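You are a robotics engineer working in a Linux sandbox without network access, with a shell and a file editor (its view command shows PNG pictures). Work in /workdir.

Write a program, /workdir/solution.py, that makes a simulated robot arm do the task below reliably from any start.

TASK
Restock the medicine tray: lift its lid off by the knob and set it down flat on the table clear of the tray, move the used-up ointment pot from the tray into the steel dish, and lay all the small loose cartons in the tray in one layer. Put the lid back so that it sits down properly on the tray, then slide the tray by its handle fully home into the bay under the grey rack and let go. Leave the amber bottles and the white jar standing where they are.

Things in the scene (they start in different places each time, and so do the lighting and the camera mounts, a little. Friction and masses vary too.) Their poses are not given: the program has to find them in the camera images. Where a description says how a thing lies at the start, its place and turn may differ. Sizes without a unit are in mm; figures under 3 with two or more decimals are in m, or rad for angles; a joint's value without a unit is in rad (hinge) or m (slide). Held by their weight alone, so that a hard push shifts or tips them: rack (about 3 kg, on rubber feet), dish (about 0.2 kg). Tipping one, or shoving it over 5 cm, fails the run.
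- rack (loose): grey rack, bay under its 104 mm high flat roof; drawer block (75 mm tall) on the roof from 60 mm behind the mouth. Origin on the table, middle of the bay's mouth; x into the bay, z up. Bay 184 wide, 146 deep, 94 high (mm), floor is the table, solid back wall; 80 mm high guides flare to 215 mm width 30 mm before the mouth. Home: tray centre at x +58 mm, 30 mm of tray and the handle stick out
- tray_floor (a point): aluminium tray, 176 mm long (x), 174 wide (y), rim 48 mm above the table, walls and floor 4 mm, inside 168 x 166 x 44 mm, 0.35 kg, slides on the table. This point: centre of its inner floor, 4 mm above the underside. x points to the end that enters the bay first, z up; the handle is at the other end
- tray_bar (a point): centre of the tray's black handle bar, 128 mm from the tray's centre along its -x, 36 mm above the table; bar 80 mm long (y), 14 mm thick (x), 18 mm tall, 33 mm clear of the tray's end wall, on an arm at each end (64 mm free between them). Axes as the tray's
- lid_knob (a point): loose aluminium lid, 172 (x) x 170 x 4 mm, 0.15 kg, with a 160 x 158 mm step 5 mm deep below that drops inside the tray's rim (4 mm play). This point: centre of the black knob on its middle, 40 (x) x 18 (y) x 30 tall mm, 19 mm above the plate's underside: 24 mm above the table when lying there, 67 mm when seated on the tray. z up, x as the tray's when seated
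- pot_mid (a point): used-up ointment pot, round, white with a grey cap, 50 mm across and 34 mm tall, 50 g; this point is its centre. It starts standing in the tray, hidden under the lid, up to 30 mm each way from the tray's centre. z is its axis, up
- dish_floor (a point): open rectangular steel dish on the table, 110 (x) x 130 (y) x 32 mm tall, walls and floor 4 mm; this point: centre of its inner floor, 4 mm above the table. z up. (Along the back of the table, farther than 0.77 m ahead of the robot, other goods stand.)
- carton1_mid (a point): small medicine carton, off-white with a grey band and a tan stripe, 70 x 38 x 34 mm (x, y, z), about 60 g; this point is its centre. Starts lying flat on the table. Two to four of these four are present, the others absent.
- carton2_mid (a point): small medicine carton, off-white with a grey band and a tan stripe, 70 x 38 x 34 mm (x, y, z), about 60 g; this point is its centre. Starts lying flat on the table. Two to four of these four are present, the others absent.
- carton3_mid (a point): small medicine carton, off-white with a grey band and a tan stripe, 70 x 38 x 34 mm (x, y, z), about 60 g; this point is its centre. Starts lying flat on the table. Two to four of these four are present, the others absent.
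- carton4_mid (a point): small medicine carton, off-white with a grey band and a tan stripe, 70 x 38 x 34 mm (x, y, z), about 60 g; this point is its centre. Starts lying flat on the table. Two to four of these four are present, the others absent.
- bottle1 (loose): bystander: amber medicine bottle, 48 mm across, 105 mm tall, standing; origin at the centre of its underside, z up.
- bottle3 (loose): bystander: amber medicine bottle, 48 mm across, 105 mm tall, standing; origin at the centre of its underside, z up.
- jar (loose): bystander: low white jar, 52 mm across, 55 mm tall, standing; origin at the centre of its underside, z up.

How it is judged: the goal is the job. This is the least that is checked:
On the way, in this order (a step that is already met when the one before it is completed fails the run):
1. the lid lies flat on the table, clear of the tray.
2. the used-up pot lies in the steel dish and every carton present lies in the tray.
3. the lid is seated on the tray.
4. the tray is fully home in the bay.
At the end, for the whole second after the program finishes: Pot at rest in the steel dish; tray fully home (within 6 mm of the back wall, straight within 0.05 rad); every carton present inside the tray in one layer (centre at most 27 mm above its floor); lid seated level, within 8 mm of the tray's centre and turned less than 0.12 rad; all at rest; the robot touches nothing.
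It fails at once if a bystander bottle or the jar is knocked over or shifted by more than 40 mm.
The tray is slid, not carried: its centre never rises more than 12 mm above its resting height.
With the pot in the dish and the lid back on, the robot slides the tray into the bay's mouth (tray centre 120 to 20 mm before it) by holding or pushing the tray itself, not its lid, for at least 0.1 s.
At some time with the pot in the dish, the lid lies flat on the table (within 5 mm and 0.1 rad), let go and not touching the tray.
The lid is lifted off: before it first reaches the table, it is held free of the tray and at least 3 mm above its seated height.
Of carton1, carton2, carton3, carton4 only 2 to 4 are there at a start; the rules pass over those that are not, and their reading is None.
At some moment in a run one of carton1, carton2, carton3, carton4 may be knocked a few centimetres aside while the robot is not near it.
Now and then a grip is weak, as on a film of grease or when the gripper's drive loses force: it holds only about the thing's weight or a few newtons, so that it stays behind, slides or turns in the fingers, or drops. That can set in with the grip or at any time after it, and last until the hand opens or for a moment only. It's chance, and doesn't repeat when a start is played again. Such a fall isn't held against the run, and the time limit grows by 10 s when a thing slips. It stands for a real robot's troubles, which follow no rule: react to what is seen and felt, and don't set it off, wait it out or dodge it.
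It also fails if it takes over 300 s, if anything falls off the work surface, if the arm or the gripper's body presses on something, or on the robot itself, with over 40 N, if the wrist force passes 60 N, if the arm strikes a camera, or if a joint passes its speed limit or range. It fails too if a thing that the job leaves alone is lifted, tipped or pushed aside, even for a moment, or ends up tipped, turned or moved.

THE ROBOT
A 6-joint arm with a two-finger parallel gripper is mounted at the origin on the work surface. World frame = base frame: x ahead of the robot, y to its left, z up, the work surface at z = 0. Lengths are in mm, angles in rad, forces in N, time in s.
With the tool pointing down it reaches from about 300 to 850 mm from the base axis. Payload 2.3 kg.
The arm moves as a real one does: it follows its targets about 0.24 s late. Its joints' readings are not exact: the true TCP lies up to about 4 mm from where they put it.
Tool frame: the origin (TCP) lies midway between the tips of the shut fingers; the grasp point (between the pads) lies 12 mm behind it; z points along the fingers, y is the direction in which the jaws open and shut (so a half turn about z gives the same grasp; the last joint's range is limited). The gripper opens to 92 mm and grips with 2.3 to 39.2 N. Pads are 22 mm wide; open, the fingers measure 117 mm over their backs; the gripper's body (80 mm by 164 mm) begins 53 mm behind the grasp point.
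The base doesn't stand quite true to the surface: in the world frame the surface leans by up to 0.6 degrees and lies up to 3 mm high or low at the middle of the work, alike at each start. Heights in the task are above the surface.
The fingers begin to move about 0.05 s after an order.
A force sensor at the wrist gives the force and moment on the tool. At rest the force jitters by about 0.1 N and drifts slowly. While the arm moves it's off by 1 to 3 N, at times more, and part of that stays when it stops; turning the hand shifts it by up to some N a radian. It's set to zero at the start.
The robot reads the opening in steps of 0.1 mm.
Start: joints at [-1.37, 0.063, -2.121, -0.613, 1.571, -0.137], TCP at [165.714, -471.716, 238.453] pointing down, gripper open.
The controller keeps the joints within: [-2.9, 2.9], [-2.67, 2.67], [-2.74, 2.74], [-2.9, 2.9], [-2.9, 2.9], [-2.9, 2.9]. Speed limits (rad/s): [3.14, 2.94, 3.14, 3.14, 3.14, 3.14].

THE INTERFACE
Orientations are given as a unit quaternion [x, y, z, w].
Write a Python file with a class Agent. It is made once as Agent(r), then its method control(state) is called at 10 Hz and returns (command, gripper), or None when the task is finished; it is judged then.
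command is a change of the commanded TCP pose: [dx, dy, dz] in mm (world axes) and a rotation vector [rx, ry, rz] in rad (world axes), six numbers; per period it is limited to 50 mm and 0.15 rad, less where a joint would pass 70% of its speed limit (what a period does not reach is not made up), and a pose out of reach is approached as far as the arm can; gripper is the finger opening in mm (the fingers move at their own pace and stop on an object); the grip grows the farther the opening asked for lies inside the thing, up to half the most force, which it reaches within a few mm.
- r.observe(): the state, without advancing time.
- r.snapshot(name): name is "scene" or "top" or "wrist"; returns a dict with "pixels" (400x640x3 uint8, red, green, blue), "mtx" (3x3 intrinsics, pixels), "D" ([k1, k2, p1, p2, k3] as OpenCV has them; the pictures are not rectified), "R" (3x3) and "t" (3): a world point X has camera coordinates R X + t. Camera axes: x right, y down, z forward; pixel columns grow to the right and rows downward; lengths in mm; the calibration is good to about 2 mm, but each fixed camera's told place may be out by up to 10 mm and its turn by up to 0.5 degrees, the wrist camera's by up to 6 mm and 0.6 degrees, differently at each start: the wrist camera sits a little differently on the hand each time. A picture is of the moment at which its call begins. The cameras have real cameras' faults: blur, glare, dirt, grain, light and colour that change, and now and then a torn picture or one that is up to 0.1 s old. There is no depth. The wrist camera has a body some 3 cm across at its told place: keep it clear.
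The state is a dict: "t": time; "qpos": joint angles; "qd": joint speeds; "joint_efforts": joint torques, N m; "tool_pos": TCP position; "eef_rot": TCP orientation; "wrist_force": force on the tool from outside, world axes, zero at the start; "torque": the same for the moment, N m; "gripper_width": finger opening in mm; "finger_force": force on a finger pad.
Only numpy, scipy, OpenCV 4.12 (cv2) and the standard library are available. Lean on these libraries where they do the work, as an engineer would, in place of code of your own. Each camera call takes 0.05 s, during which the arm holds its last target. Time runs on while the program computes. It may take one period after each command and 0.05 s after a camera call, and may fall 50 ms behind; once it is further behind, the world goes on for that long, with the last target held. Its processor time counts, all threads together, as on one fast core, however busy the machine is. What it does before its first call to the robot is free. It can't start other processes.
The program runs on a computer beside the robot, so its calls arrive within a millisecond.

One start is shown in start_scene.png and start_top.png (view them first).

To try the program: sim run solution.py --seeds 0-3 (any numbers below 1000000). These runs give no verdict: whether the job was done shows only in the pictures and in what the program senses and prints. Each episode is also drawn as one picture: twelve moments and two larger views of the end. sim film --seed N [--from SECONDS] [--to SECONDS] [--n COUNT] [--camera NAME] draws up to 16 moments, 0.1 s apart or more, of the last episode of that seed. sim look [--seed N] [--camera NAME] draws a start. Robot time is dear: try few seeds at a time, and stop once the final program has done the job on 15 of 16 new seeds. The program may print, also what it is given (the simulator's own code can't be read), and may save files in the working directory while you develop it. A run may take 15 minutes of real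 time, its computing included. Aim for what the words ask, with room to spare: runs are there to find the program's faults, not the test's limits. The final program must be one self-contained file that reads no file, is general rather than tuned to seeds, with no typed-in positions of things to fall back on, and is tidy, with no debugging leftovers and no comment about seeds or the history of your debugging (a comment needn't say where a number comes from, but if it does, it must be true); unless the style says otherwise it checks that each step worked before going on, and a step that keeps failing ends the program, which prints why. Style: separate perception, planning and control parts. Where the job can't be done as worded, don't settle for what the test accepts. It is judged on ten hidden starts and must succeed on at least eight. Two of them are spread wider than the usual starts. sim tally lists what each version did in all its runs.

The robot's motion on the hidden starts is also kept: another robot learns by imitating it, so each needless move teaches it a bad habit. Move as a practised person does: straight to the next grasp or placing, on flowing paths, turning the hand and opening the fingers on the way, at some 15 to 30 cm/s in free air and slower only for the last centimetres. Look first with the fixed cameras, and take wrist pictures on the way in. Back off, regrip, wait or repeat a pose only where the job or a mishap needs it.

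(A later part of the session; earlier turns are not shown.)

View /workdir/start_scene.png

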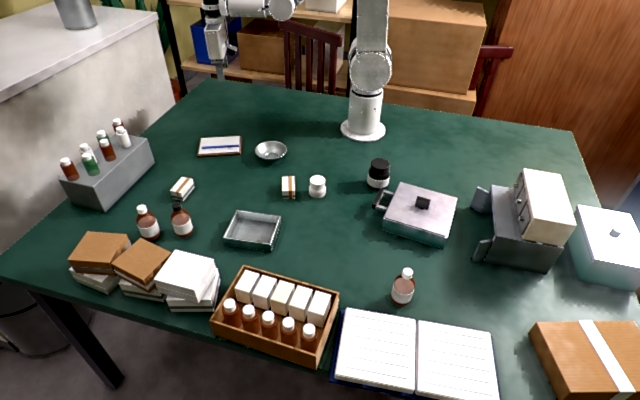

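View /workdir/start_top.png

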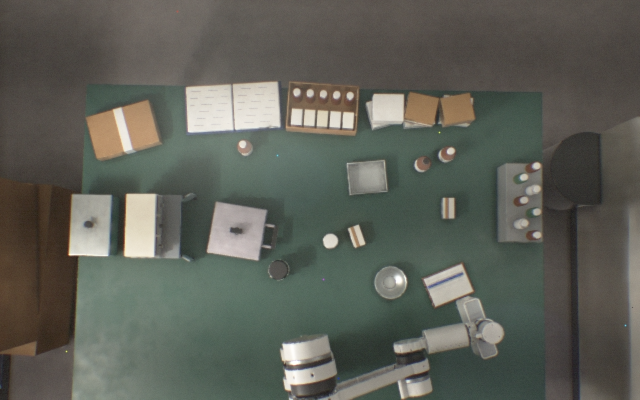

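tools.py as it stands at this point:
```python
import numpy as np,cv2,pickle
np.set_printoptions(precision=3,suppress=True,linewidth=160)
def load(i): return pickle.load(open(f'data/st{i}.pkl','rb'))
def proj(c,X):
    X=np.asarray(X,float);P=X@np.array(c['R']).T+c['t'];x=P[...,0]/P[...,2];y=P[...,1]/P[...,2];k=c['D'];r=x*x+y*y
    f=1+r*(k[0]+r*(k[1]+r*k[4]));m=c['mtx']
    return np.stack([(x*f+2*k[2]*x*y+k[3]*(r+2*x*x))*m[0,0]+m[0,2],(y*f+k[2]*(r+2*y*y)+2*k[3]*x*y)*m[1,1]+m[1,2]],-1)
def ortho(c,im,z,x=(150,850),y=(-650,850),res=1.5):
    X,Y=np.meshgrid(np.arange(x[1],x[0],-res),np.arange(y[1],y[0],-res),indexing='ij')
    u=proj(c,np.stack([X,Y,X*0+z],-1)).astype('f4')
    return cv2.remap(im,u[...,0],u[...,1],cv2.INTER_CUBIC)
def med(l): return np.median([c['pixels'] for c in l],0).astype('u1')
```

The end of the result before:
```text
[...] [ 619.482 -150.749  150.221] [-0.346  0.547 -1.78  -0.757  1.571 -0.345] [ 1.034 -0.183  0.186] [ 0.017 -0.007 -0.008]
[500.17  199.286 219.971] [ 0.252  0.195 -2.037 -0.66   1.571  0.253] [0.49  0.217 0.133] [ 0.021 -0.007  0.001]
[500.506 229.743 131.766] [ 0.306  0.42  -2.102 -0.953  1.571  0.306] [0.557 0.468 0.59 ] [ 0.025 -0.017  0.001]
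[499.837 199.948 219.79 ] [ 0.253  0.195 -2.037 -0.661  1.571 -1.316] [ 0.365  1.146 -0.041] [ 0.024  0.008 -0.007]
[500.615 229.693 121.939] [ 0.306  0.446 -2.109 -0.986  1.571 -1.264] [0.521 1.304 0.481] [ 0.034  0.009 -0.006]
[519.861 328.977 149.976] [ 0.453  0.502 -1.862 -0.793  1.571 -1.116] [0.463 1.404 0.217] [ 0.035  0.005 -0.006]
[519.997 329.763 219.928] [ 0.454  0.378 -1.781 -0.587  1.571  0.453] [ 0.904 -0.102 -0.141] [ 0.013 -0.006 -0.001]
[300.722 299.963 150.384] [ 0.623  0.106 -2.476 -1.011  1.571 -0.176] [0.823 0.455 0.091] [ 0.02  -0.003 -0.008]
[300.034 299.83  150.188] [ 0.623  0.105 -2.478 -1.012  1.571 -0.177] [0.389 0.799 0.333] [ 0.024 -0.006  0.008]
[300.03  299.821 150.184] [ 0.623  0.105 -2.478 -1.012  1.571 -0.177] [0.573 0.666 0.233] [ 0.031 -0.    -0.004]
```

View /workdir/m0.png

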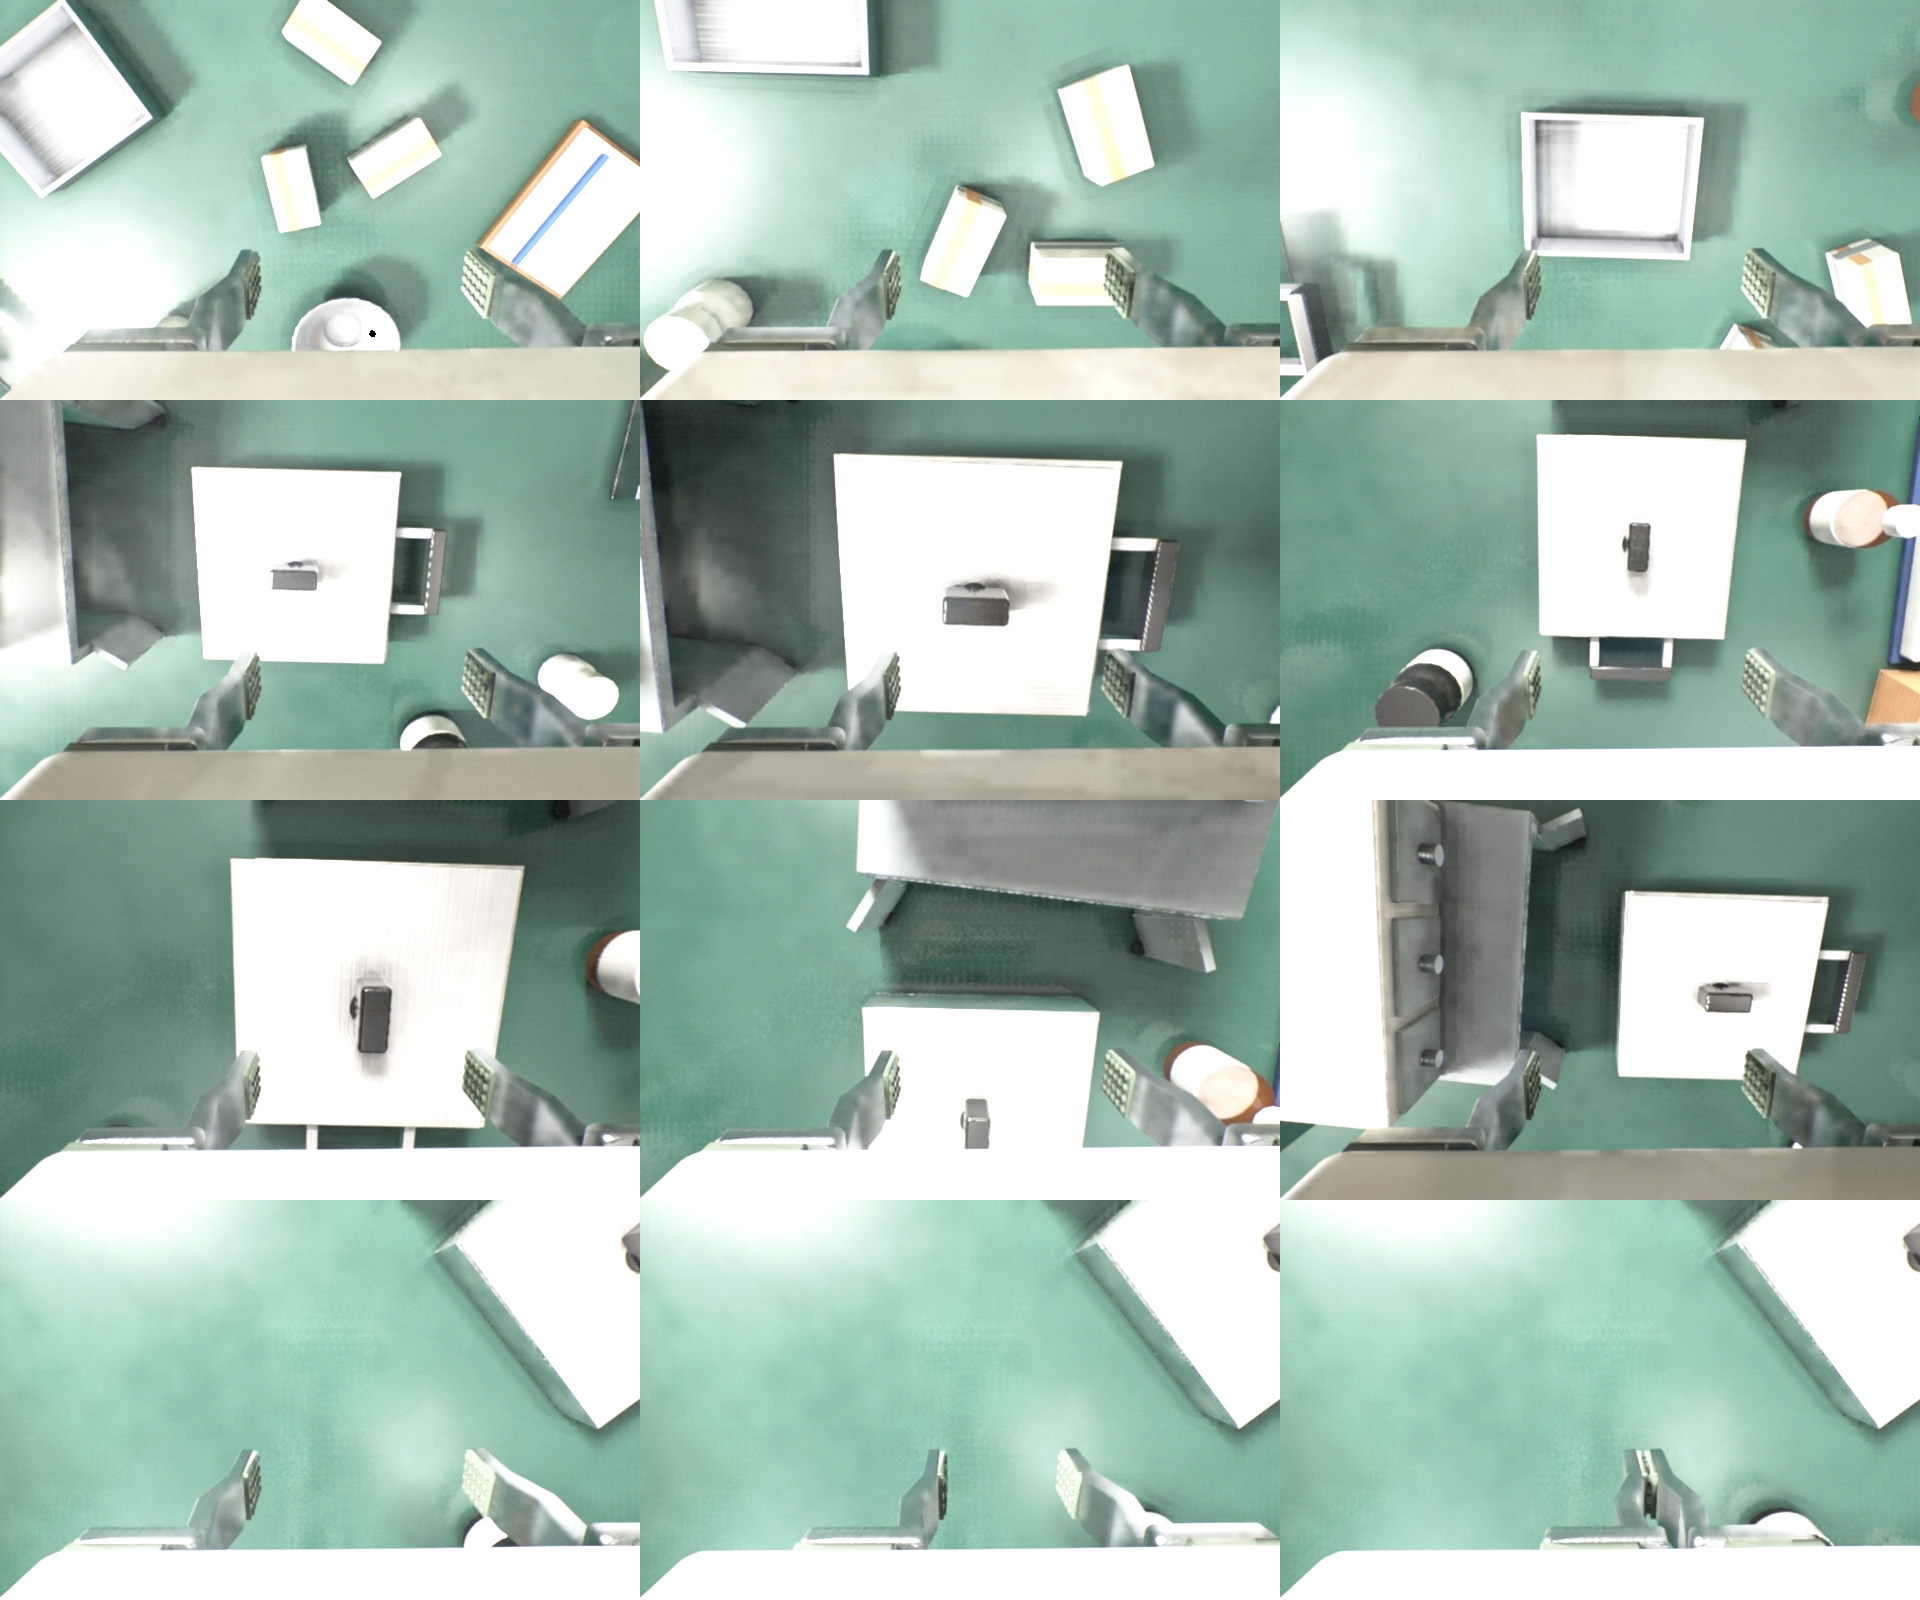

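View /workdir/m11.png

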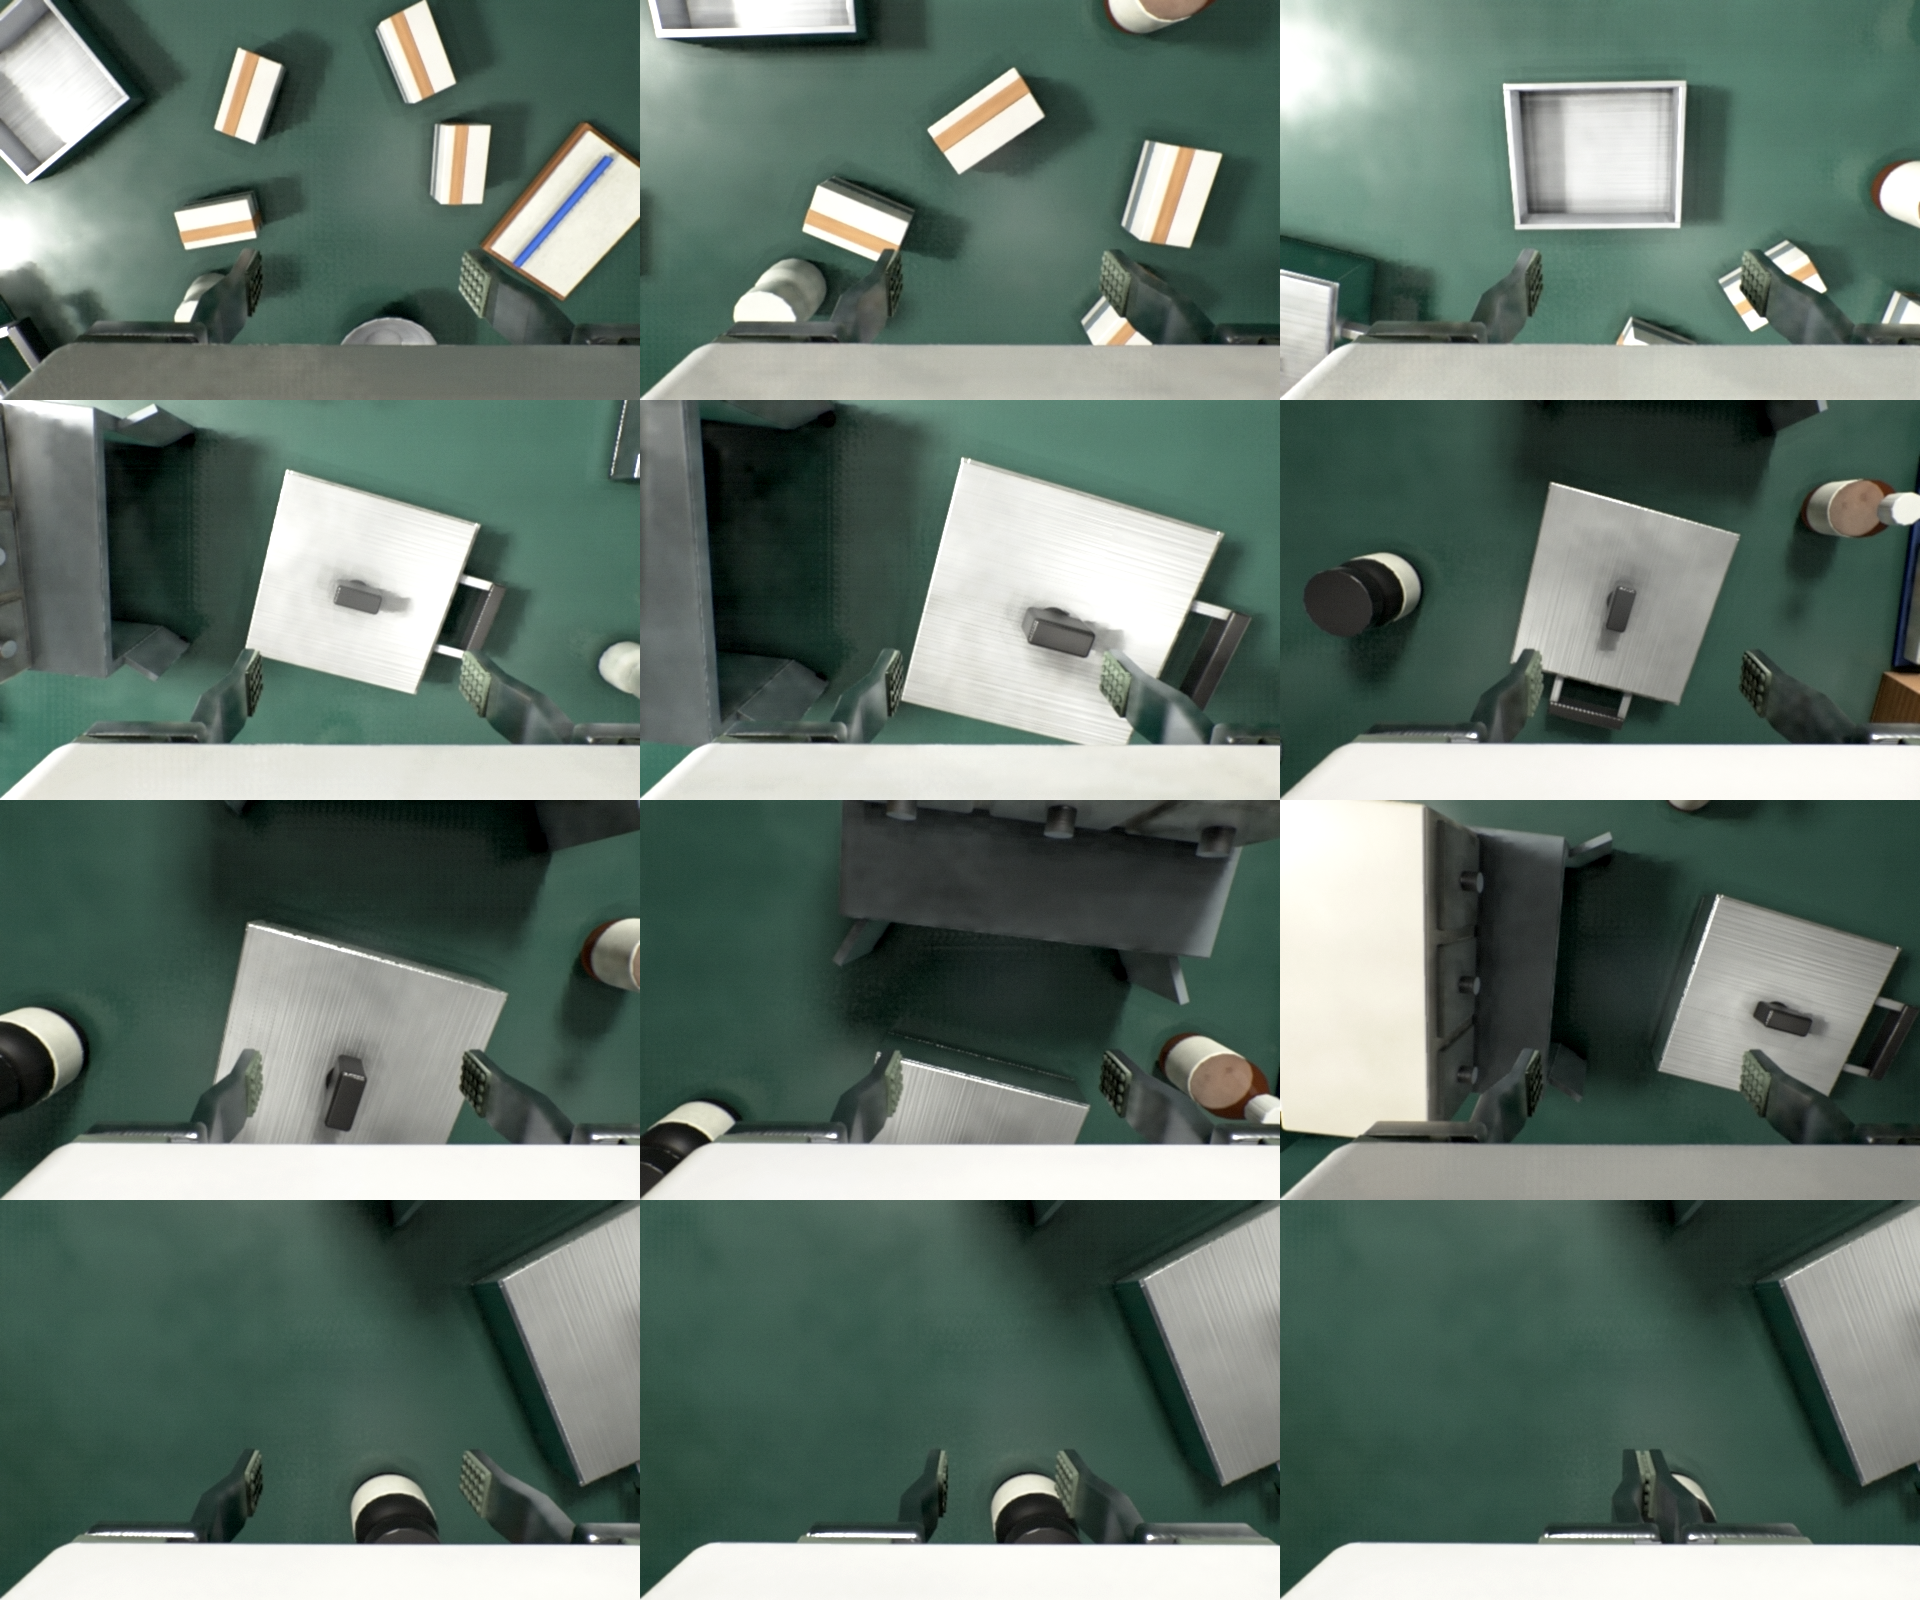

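```bash
cd /workdir; python3 -c "
from tools import *
from scipy.spatial.transform import Rotation as Ro
I=[]
for i in range(24):
  d=load(i);c=d['wrist'][0];st=d['st'];R=Ro.from_quat(st['eef_rot']).as_matrix()
  if i<3: print(R.T@(-c['R'].T@c['t']-st['tool_pos']),'\n',c['R']@R)
  P=np.array([[x,y,z] for x in(-11,11) for y in (-46,46) for z in(0,-24)])@R.T+st['tool_pos']
  im=cv2.resize(med(d['wrist'])[230:360,200:520],None,fx=1.5,fy=1.5,interpolation=cv2.INTER_CUBIC)
  for u in (proj(c,P)-[200,230]+.5)*1.5: cv2.circle(im,tuple(int(v) for v in u),2,(255,0,0),-1)
  I.append(im)
cv2.imwrite('m.png',np.vstack([np.hstack(I[i:i+4]) for i in range(0,24,4)])[...,::-1])
I=[med(load(i)['scene']) for i in (3,5,6,9,11,18,21,22,23)]
cv2.imwrite('m2.png',np.vstack([np.hstack(I[i:i+3]) for i in range(0,9,3)])[...,::-1])
"
```

View /workdir/m.png

View /workdir/m2.png

```text
[  69.857  -17.145 -151.395] 
 [[ 0.001  1.    -0.001]
 [-0.966  0.    -0.259]
 [-0.259  0.001  0.966]]
[  69.858  -17.145 -151.404] 
 [[ 0.001  1.    -0.001]
 [-0.966  0.    -0.259]
 [-0.259  0.001  0.966]]
[  69.854  -17.144 -151.406] 
 [[ 0.001  1.    -0.001]
 [-0.966  0.    -0.259]
 [-0.259  0.001  0.966]]
```

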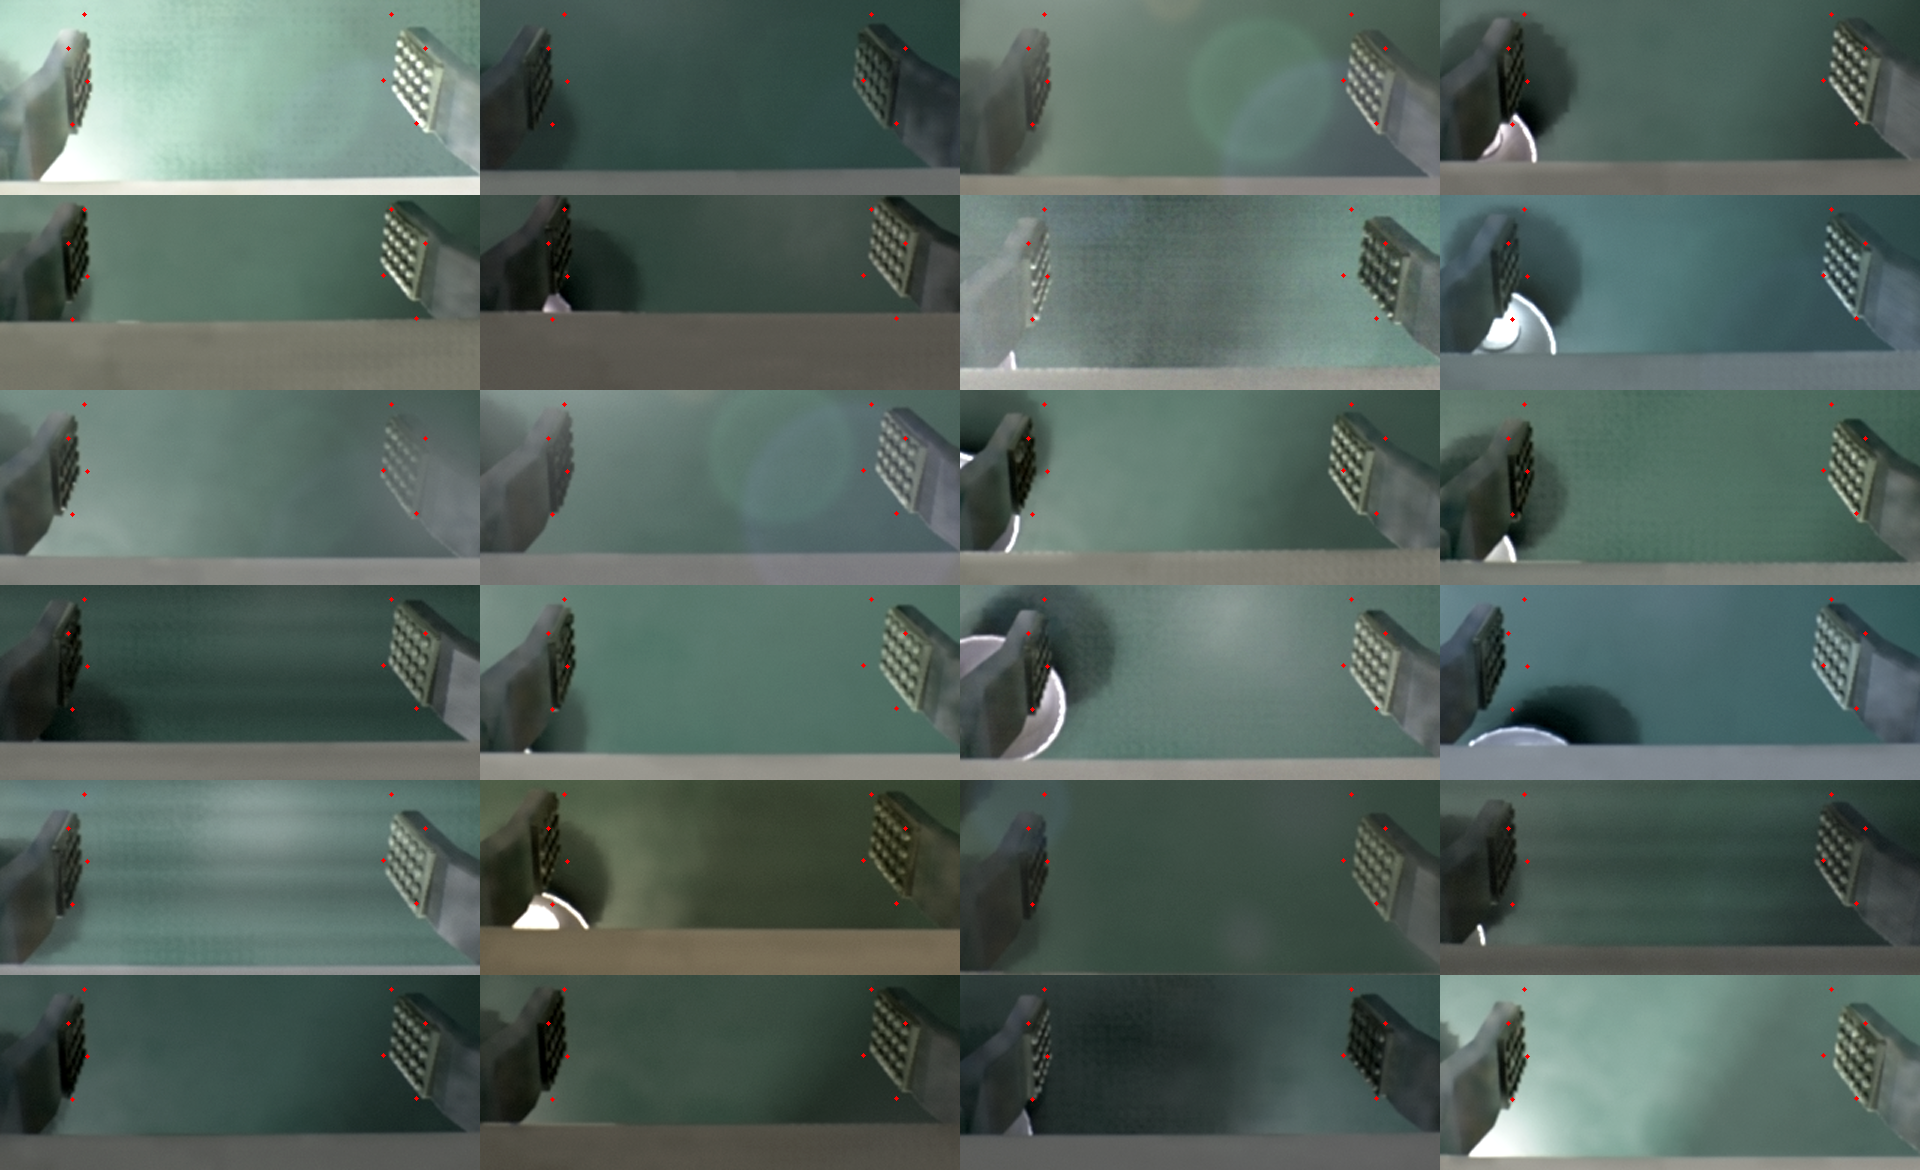

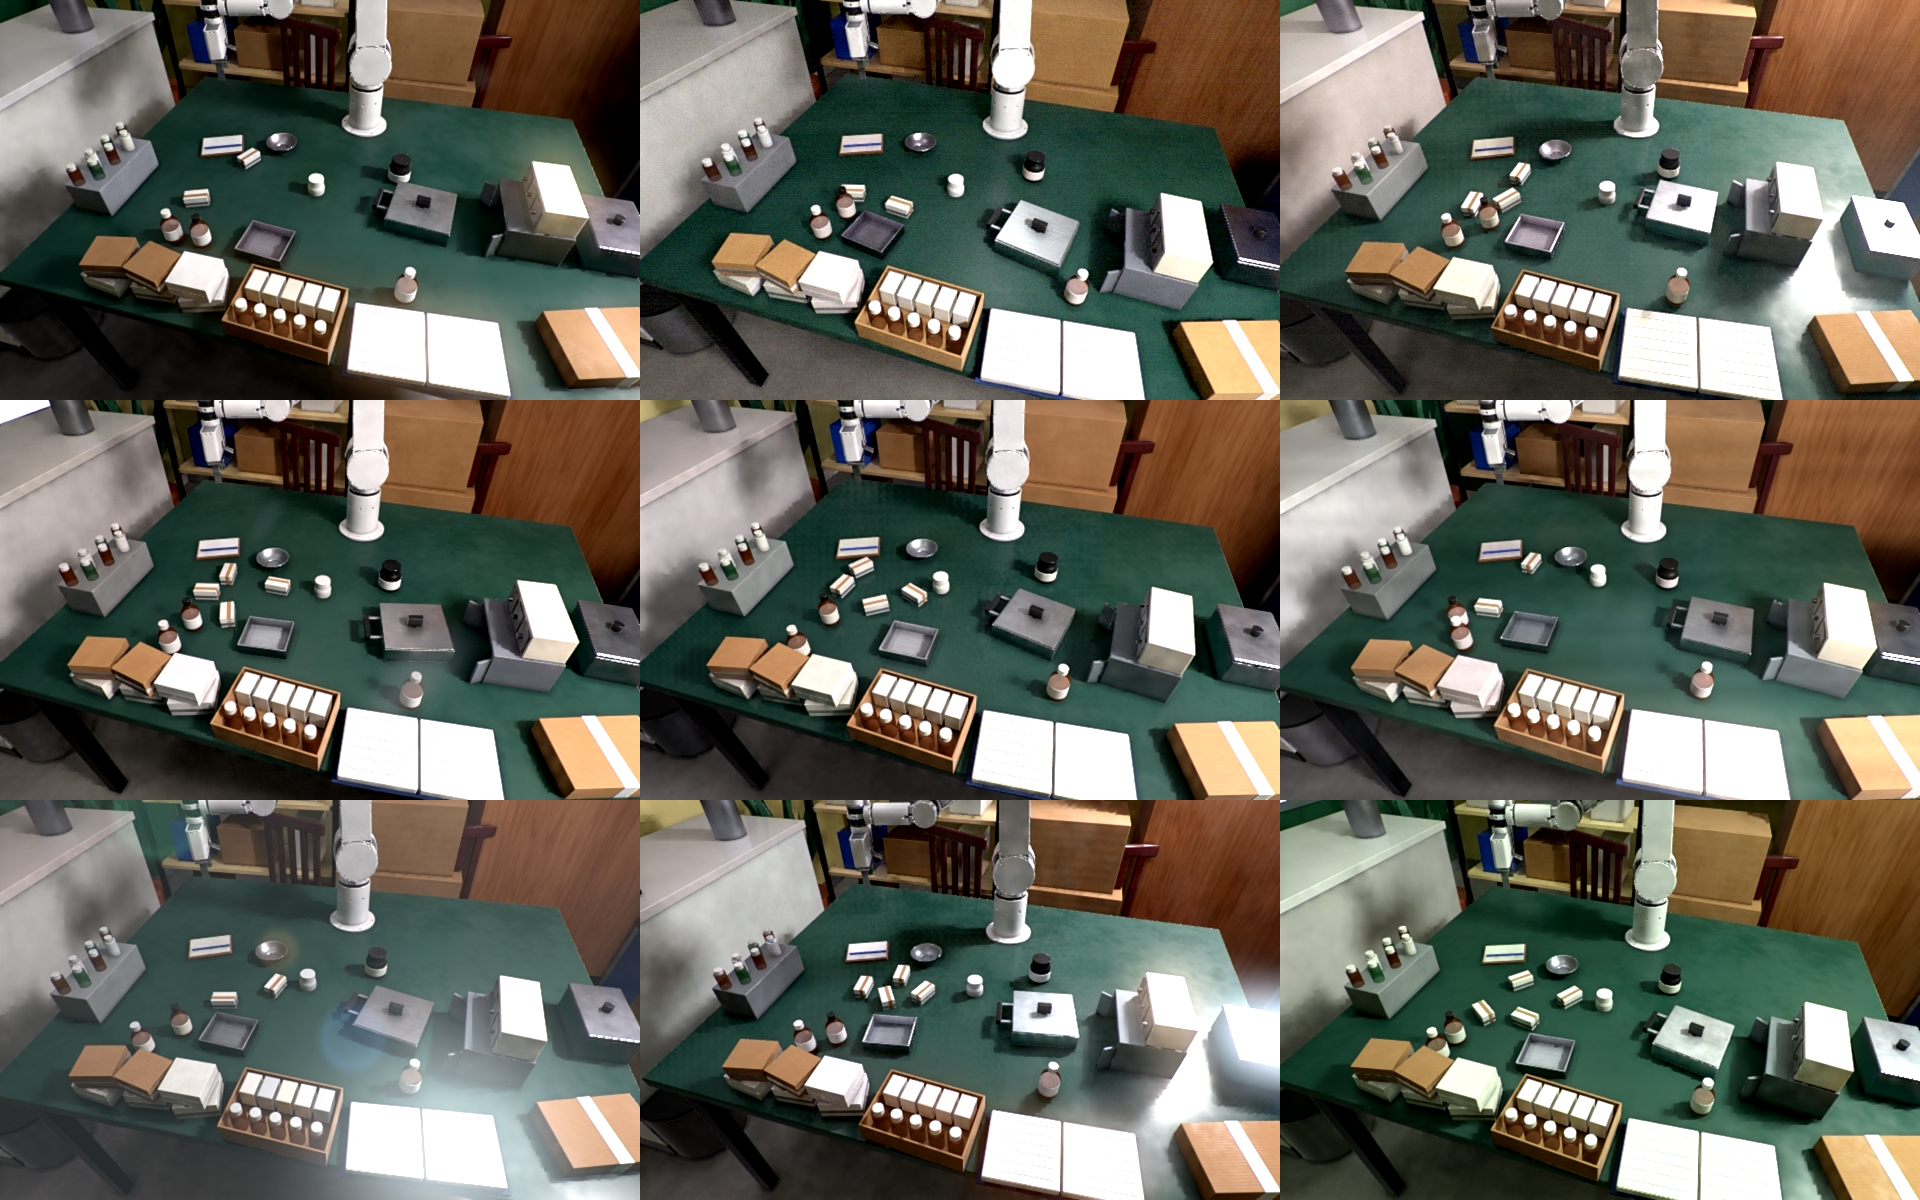

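```bash
cd /workdir; cat > meas.py <<'E'
from tools import *
def grid(im,x,y,res,step=20):
    im=im.copy()
    for X in range(int(np.ceil(x[0]/step))*step,x[1],step):
        r=int((x[1]-X)/res);im[r,::4]=(255,0,0);cv2.putText(im,str(X),(0,r),0,.35,(255,255,0))
    for Y in range(int(np.ceil(y[0]/step))*step,y[1],step):
        c=min(int((y[1]-Y)/res),im.shape[1]-1);im[::4,c]=(255,0,0);cv2.putText(im,str(Y),(c,10),0,.35,(255,255,0))
    return im
log,p=pickle.load(open('data/sv5.pkl','rb'))
x=(401,721);y=(341,621);I=[]
d=load(5)
for c,im,z in [(p[8][1],None,104),(p[8][1],None,80),(p[9][1],None,104),(p[9][1],None,179),(d['top'][0],med(d['top']),179),(d['scene'][0],med(d['scene']),179)]:
    I.append(grid(ortho(c,c['pixels'] if im is None else im,z,x,y,.5),x,y,.5))
cv2.imwrite('m.png',np.vstack([np.hstack(I[:3]),np.hstack(I[3:])])[...,::-1])
def F(im):
    g=cv2.GaussianBlur(im.astype('f4'),(0,0),1);a=cv2.Sobel(g,-1,1,0)/8;b=cv2.Sobel(g,-1,0,1)/8;m=(a*a+b*b).sum(2);return m/(m+15)
ims=[med(load(i)['wrist']) for i in range(24)];ref=F(ims[13]);mask=np.zeros((400,640),'u1');mask[235:320,205:275]=1;mask[235:320,455:560]=1
Ws=[]
for im in ims:
    f=F(im);r=cv2.matchTemplate(f[205:350,175:590],ref[235:320,205:560],cv2.TM_CCOEFF_NORMED);l=cv2.minMaxLoc(r)[3]
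    P=[];Q=[]
    for a,b in((225,275),(455,510)):
        r=cv2.matchTemplate(f[235+l[1]-36:320+l[1]-24,a+l[0]-38:b+l[0]-22],ref[235:320,a:b],cv2.TM_CCOEFF_NORMED);r=cv2.resize(r,None,fx=9,fy=9,interpolation=cv2.INTER_CUBIC);m=(np.array(cv2.minMaxLoc(r)[3])-4)/9
        P.append((a+b)/2+275j);Q.append(P[-1]+l[0]-38+m[0]+1j*(l[1]-36+m[1]))
    Ws.append(Q)
Ws=np.array(Ws);M=Ws.mean(0);print(M,Ws.real.std(0),Ws.imag.std(0),abs(Ws[:,1]-Ws[:,0]).std())
A=[]
for im,Q in zip(ims,Ws):
    s=(M[1]-M[0])/(Q[1]-Q[0]);t=M[0]-s*Q[0];A.append(cv2.warpAffine(im,np.array([[s.real,-s.imag,t.real],[s.imag,s.real,t.imag]]),(640,400),flags=cv2.INTER_CUBIC))
m=np.clip(np.mean(A,0)*2-60,0,255).astype('u1');e=(np.mean([F(a) for a in A],0)*255).astype('u1')[...,None].repeat(3,2)
rows=[]
for src in(m,e):
  o=[]
  for a in(170,440):
    im=cv2.resize(src[230:340,a:a+130],None,fx=6,fy=6,interpolation=cv2.INTER_CUBIC)
    for k in range(0,130,10): im[::5,k*6+3]=(255,0,0);cv2.putText(im,str(a+k),(k*6,10),0,.4,(255,255,0))
    for k in range(0,110,10): im[k*6+3,::5]=(255,0,0);cv2.putText(im,str(230+k),(0,k*6+3),0,.4,(255,255,0))
    o.append(im)
  rows.append(np.hstack(o))
cv2.imwrite('m2.png',np.vstack(rows)[...,::-1])
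E
python3 meas.py
```

View /workdir/m.png

View /workdir/m2.png

```text
[242.801+274.681j 472.843+274.833j] [5.3   5.645] [5.67  5.356] 3.7743669153251083
```

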